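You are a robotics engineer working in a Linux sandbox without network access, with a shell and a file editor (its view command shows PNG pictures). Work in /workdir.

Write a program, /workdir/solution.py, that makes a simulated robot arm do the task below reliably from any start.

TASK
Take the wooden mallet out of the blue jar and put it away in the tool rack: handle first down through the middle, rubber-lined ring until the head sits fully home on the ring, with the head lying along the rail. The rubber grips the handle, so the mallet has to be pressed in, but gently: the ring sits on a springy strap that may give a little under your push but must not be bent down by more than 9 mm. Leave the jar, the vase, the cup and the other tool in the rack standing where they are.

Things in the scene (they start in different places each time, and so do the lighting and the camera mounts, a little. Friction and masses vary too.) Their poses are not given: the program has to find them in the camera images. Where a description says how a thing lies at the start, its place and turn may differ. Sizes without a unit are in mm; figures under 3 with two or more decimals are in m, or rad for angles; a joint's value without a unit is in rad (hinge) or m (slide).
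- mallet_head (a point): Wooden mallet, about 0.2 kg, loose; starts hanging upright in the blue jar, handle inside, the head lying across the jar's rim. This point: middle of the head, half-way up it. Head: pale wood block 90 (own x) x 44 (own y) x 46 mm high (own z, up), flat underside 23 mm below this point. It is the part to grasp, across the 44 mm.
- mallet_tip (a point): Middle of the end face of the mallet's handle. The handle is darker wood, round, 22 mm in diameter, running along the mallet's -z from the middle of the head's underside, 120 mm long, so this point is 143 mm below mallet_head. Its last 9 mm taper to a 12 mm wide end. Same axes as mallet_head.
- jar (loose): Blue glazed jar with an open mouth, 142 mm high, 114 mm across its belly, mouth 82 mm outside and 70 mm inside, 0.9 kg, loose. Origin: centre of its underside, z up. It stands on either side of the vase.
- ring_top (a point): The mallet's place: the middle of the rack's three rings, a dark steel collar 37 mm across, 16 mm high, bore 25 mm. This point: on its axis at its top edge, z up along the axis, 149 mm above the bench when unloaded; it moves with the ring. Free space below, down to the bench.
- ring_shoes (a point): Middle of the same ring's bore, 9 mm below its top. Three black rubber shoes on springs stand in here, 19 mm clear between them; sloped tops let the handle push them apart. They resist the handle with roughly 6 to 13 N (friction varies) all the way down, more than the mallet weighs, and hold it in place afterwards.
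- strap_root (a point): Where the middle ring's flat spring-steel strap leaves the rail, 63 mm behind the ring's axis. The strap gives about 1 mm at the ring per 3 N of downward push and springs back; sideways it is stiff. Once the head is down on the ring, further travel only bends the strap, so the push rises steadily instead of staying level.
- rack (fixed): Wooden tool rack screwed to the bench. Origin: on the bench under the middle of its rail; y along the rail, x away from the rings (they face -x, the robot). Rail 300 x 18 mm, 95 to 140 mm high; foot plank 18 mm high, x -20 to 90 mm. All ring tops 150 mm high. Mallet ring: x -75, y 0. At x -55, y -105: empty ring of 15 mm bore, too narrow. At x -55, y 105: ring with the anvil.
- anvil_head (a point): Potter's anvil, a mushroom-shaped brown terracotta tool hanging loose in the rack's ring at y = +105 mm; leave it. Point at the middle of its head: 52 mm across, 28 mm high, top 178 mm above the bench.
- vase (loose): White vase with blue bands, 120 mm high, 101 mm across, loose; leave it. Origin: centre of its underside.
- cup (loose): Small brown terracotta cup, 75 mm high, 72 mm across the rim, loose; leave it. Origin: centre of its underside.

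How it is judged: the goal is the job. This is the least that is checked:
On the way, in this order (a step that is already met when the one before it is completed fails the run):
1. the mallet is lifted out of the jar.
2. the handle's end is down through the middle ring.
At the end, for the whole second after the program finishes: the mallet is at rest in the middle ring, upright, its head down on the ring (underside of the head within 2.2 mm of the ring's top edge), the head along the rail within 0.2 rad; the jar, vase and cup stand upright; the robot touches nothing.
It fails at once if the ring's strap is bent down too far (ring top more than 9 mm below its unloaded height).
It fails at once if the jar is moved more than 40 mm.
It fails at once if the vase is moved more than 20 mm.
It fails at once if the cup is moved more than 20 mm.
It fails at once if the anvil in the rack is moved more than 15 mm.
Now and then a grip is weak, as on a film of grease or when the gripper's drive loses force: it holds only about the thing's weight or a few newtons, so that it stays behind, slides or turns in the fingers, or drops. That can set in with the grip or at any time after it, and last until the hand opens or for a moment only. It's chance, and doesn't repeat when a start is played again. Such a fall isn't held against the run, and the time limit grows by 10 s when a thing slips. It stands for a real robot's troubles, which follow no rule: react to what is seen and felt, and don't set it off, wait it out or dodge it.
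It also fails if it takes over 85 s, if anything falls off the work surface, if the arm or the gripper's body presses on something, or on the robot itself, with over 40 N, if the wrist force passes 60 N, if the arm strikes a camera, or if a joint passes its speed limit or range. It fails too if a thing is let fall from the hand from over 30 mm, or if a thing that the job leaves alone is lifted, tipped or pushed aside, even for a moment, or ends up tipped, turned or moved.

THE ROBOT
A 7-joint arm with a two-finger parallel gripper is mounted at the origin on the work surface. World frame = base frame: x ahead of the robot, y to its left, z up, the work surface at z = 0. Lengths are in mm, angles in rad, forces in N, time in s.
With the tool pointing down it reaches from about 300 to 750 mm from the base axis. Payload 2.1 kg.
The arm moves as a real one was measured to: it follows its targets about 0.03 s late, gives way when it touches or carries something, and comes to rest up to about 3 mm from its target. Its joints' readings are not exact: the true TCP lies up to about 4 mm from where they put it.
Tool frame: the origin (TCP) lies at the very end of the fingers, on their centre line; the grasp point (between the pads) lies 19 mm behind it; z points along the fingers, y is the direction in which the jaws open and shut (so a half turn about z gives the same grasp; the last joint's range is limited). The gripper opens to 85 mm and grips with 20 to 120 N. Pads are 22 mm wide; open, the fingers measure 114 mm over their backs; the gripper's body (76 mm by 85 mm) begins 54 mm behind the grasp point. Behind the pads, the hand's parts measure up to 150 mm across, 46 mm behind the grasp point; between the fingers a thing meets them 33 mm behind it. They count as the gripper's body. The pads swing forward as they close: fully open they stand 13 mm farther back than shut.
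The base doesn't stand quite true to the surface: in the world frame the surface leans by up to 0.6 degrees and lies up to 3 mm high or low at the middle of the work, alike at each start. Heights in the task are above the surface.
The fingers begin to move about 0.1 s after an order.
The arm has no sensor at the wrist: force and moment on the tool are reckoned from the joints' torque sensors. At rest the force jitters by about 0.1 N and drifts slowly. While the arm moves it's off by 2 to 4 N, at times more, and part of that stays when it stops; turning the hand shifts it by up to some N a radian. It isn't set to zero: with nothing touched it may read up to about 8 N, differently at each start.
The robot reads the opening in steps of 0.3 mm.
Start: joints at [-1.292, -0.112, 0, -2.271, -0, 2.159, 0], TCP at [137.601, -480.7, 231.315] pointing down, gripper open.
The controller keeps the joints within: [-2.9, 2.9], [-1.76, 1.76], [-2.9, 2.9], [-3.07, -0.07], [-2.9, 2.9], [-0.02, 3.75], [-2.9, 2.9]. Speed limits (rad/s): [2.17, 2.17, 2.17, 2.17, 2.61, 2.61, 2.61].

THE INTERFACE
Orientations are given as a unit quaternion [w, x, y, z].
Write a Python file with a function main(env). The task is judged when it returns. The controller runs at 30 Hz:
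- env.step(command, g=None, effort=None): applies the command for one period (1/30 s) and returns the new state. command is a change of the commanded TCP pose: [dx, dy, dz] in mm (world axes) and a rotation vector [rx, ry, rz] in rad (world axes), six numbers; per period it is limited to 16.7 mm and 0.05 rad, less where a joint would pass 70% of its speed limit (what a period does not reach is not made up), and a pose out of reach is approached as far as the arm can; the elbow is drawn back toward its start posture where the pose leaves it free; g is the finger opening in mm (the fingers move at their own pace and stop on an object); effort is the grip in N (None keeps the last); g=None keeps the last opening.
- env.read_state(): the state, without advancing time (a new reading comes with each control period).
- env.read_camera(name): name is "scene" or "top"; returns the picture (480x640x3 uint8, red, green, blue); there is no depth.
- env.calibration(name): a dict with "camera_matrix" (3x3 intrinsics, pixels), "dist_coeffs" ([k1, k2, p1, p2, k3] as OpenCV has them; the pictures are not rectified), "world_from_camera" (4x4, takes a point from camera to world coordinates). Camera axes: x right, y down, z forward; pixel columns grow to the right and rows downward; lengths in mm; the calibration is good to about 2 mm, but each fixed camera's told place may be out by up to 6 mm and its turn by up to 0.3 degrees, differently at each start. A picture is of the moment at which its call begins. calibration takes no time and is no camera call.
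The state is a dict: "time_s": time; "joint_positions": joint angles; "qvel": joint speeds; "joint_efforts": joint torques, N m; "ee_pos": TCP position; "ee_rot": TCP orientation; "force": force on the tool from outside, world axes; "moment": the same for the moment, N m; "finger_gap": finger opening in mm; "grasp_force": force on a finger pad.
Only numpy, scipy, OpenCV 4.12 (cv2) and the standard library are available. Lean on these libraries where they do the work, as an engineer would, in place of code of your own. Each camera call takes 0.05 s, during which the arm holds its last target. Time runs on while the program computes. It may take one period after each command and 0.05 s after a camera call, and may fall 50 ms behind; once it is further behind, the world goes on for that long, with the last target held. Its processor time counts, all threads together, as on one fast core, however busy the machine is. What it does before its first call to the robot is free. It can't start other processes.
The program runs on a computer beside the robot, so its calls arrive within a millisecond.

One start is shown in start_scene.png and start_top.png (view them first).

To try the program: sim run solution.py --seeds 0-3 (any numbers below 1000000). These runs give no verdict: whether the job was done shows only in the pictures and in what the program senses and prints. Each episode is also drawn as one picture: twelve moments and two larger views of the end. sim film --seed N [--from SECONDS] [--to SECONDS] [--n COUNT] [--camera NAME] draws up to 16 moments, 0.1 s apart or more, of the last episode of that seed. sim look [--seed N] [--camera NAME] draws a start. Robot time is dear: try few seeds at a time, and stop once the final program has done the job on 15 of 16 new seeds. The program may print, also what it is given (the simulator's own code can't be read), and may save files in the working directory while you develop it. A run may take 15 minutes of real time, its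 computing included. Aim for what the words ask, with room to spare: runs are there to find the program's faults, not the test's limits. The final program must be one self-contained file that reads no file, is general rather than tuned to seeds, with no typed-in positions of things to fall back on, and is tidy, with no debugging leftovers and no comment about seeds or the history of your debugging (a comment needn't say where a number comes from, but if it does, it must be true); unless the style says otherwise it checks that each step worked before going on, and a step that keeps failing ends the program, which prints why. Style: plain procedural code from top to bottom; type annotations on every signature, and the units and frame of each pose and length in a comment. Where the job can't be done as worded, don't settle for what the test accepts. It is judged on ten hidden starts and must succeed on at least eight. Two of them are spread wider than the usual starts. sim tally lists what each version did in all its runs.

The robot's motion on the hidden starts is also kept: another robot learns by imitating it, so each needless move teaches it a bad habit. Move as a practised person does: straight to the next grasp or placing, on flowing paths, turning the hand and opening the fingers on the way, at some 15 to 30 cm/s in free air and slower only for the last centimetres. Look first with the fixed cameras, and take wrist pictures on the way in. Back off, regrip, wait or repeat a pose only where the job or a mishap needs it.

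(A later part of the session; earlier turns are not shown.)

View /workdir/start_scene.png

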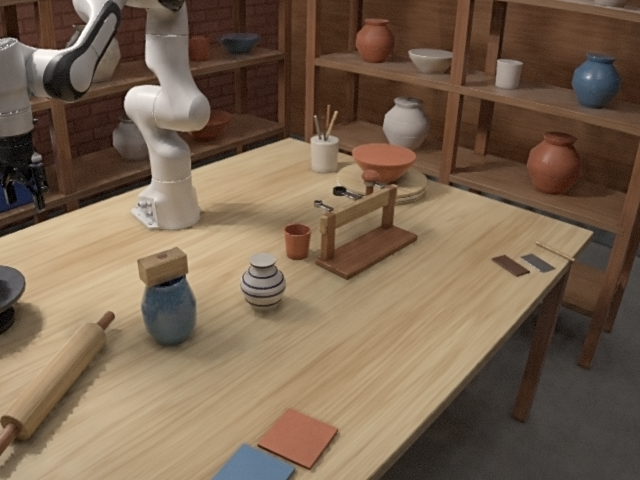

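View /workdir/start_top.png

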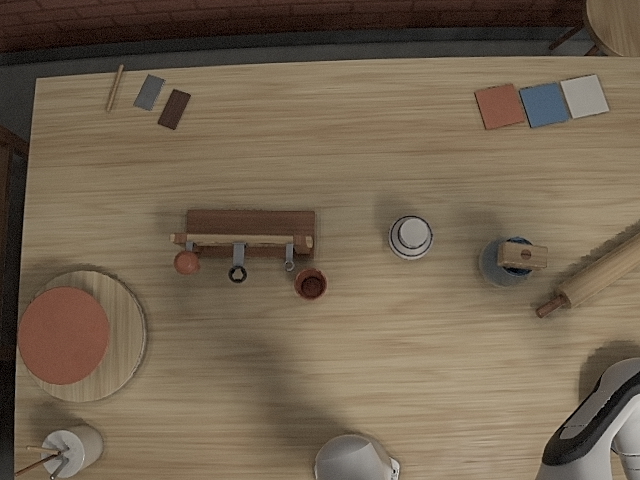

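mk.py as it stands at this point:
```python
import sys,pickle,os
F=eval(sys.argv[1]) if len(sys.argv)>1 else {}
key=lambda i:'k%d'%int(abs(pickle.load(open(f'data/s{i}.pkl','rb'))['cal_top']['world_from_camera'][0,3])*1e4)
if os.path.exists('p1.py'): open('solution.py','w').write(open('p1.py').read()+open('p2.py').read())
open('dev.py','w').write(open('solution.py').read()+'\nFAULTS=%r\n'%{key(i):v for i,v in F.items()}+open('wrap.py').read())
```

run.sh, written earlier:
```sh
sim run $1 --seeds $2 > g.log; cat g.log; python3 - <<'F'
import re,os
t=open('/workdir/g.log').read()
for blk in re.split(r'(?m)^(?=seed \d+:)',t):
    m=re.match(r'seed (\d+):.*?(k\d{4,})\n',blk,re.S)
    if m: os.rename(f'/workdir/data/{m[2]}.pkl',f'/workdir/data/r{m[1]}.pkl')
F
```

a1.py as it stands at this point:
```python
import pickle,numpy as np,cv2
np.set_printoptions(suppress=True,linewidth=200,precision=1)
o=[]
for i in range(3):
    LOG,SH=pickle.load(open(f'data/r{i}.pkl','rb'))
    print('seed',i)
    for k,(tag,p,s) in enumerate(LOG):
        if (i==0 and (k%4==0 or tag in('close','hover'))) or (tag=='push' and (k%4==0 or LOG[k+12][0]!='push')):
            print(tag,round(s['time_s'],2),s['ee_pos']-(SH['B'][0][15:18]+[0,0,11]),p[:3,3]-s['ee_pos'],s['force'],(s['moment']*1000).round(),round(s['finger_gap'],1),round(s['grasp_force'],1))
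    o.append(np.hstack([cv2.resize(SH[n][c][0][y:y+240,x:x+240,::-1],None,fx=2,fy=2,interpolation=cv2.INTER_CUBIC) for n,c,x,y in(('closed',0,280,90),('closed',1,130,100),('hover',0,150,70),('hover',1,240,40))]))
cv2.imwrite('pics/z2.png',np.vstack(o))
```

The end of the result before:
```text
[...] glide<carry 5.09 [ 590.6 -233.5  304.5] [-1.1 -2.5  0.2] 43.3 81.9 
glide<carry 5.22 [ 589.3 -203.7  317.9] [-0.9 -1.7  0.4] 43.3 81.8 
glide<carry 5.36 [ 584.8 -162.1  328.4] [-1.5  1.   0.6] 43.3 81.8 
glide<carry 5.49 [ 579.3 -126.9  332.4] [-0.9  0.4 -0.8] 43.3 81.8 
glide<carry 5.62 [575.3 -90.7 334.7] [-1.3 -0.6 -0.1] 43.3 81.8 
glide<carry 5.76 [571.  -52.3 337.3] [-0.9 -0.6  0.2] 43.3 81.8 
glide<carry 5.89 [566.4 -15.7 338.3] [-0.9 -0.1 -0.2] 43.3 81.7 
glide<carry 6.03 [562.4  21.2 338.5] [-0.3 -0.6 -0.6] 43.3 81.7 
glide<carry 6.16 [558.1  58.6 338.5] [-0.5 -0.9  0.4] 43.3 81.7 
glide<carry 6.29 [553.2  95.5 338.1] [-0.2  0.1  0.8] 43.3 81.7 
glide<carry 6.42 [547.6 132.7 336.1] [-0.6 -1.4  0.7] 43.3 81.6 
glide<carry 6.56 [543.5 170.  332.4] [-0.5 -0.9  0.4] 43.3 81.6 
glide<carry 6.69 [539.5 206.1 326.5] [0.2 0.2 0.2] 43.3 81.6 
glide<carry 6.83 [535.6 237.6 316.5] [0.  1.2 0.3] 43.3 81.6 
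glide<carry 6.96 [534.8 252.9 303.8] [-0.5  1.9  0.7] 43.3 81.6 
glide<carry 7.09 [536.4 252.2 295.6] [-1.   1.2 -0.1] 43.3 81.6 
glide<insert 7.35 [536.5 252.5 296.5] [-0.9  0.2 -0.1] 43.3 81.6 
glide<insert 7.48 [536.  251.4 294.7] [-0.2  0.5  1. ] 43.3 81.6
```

```bash
cd /workdir; python3 mk.py "{13:('carry',1.0,9,48),14:('carry',1.4,9,48),15:('carry',1.7,9,48),16:('insert',0.1,9,48),17:('press',0.3,9,44.0),18:('press',2.2,9,44.0),19:('carry',1.3,9,43.9),20:('carry',0.65,9,48)}"; sh run.sh dev.py 13-20 | grep -v -e drawn -e note_first; cat > ends.py <<'E'
import pickle,sys,numpy as np,cv2
o=[]
for i in sys.argv[1:]:
    L,S,F=pickle.load(open(f'data/r{i}.pkl','rb'))
    o.append(cv2.putText(cv2.resize(S[-1][2][100:400,80:480,::-1],None,fx=1.2,fy=1.2,interpolation=cv2.INTER_CUBIC),i,(5,25),0,1,(0,255,0),2))
while len(o)%4:o.append(o[0]*0)
cv2.imwrite('pics/e.png',np.vstack([np.hstack(o[i:i+4]) for i in range(0,len(o),4)]))
E
python3 ends.py 13 14 15 16 17 18 19 20
```

View /workdir/pics/e.png

```text
seed 13: ran (8.7 s, 0.65 s of it while the program computed)
  peaks (forces smoothed over 0.04 s; joint_speed as a share of its limit): {'wrist_N': 4.45, 'joint_speed': 0.28}
  printed:
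       look_at_hold -0.01 [-6.  -4.7  5.7] [0. 0. 0.]
       look_at_hold 0.11 [-1.2 -7.9  3.4] [-0.31  0.05  0.  ]
    The mallet has shifted in the fingers.
       see_upright 0.11 [ -2.4 -16.2   0. ] [ 0.    0.   -0.06]
    Stopped: lost sight of the mallet.
    t 7.3 ('carry', 1.0, 9, 48) k3173978
seed 14: ran (8.51 s, 0.76 s of it while the program computed)
  peaks (forces smoothed over 0.04 s; joint_speed as a share of its limit): {'wrist_N': 4.41, 'joint_speed': 0.3}
  printed:
       look_at_hold -0.03 [-1.  -0.8  2.7] [0. 0. 0.]
       look_at_hold 0.06 [-0.4  2.2 27.4] [ 0.4   0.09 -0.  ]
    The mallet has shifted in the fingers.
       see_upright 0.13 [11.7  2.7  0. ] [ 0.   -0.    0.03]
    Stopped: lost sight of the mallet.
    t 7.1 ('carry', 1.4, 9, 48) k3225289
seed 15: ran (8.77 s, 1.12 s of it while the program computed)
  peaks (forces smoothed over 0.04 s; joint_speed as a share of its limit): {'wrist_N': 4.49, 'joint_speed': 0.45}
  printed:
       look_at_hold -0.01 [-5.9 -4.6 -2.6] [0. 0. 0.]
       look_at_hold 0.13 [ -1.8  -6.6 -29.7] [-0.4   0.11  0.  ]
    The mallet has shifted in the fingers.
       see_upright 0.12 [10.7  9.2  0. ] [-0.   -0.   -0.34]
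    Stopped: lost sight of the mallet.
    t 7.4 ('carry', 1.7, 9, 48) k3230037
seed 16: ran (14.57 s, 0.68 s of it while the program computed)
  peaks (forces smoothed over 0.04 s; joint_speed as a share of its limit): {'wrist_N': 14.8, 'joint_speed': 0.36}
  printed:
       look_at_hold 0.47 [0.9 0.7 2.3] [0. 0. 0.]
       look_at_hold 0.47 [0.  0.2 0. ] [-0.  0.  0.]
       see_upright 0.4 [  0.    0.  -48.1] [0.   0.   0.08]
    gap 3.88671875 0.07748516645295855
    The mallet is home in the ring.
    t 13.2 ('insert', 0.1, 9, 48) k2819488
seed 17: ran (14.51 s, 0.97 s of it while the program computed)
  peaks (forces smoothed over 0.04 s; joint_speed as a share of its limit): {'wrist_N': 14.92, 'joint_speed': 0.29}
  printed:
       look_at_hold 0.46 [-1.  -0.8 -1.1] [0. 0. 0.]
       look_at_hold 0.47 [-0.  -0.6 -0.2] [ 0.01 -0.   -0.  ]
    The handle did not enter the ring; aiming again.
       look_at_hold 0.19 [-0.5 -0.4 -0.2] [0. 0. 0.]
       look_at_hold 0.39 [  0.1   0.3 -28.8] [ 0.01 -0.    0.  ]
    The mallet has shifted in the fingers.
       see_upright 0.39 [  0.    0.  -48.1] [ 0.  0. -0.]
    gap 3.883544921875 -0.003944379386643826
    The mallet is home in the ring.
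    t 13.1 ('press', 0.3, 9, 44.0) k2975766
seed 18: ran (13.64 s, 0.82 s of it while the program computed)
  peaks (forces smoothed over 0.04 s; joint_speed as a share of its limit): {'wrist_N': 12.23, 'joint_speed': 0.28}
  printed:
       look_at_hold 0.38 [ 0.9  0.7 -0.7] [0. 0. 0.]
       look_at_hold 0.39 [-0.1 -0.2 -0. ] [ 0.01 -0.   -0.  ]
       see_upright 0.43 [  0.   0. -52.] [0.   0.   0.07]
    gap -0.0126953125 0.0688031712026218
    The mallet is home in the ring.
    t 12.2 ('press', 2.2, 9, 44.0) k3241794
seed 19: ran (13.76 s, 0.74 s of it while the program computed)
  peaks (forces smoothed over 0.04 s; joint_speed as a share of its limit): {'wrist_N': 15.12, 'joint_speed': 0.4}
  printed:
       look_at_hold 0.42 [-2.8 -2.3 -1.7] [0. 0. 0.]
       look_at_hold 0.43 [ 0.3  1.2 -0.3] [-0.01  0.    0.  ]
       see_upright 0.47 [  0.    0.  -52.2] [0.   0.   0.06]
    gap -0.19659423828125 0.0611643622745921
    The mallet is home in the ring.
    t 12.4 ('carry', 1.3, 9, 43.9) k3143945
seed 20: ran (18.65 s, 1.03 s of it while the program computed)
  peaks (forces smoothed over 0.04 s; joint_speed as a share of its limit): {'wrist_N': 15.64, 'joint_speed': 0.39}
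  printed:
       look_at_hold -0.06 [4.8 3.6 3.6] [0. 0. 0.]
       look_at_hold 0.15 [-0.2 10.3 30.4] [ 0.24  0.01 -0.  ]
    The mallet has shifted in the fingers.
       see_upright 0.41 [-2.4  4.2  0. ] [-0.    0.    0.01]
       look_at_hold 0.5 [0.3 0.2 1.2] [0. 0. 0.]
       look_at_hold 0.51 [-0.   1.2 -0.1] [-0.02 -0.    0.  ]
       see_upright 0.44 [  0.    0.  -50.7] [0.   0.   0.02]
    gap 1.2841796875 0.016477722099656367
    The mallet is home in the ring.
    t 17.2 ('carry', 0.65, 9, 48) k2924758
8 run
```

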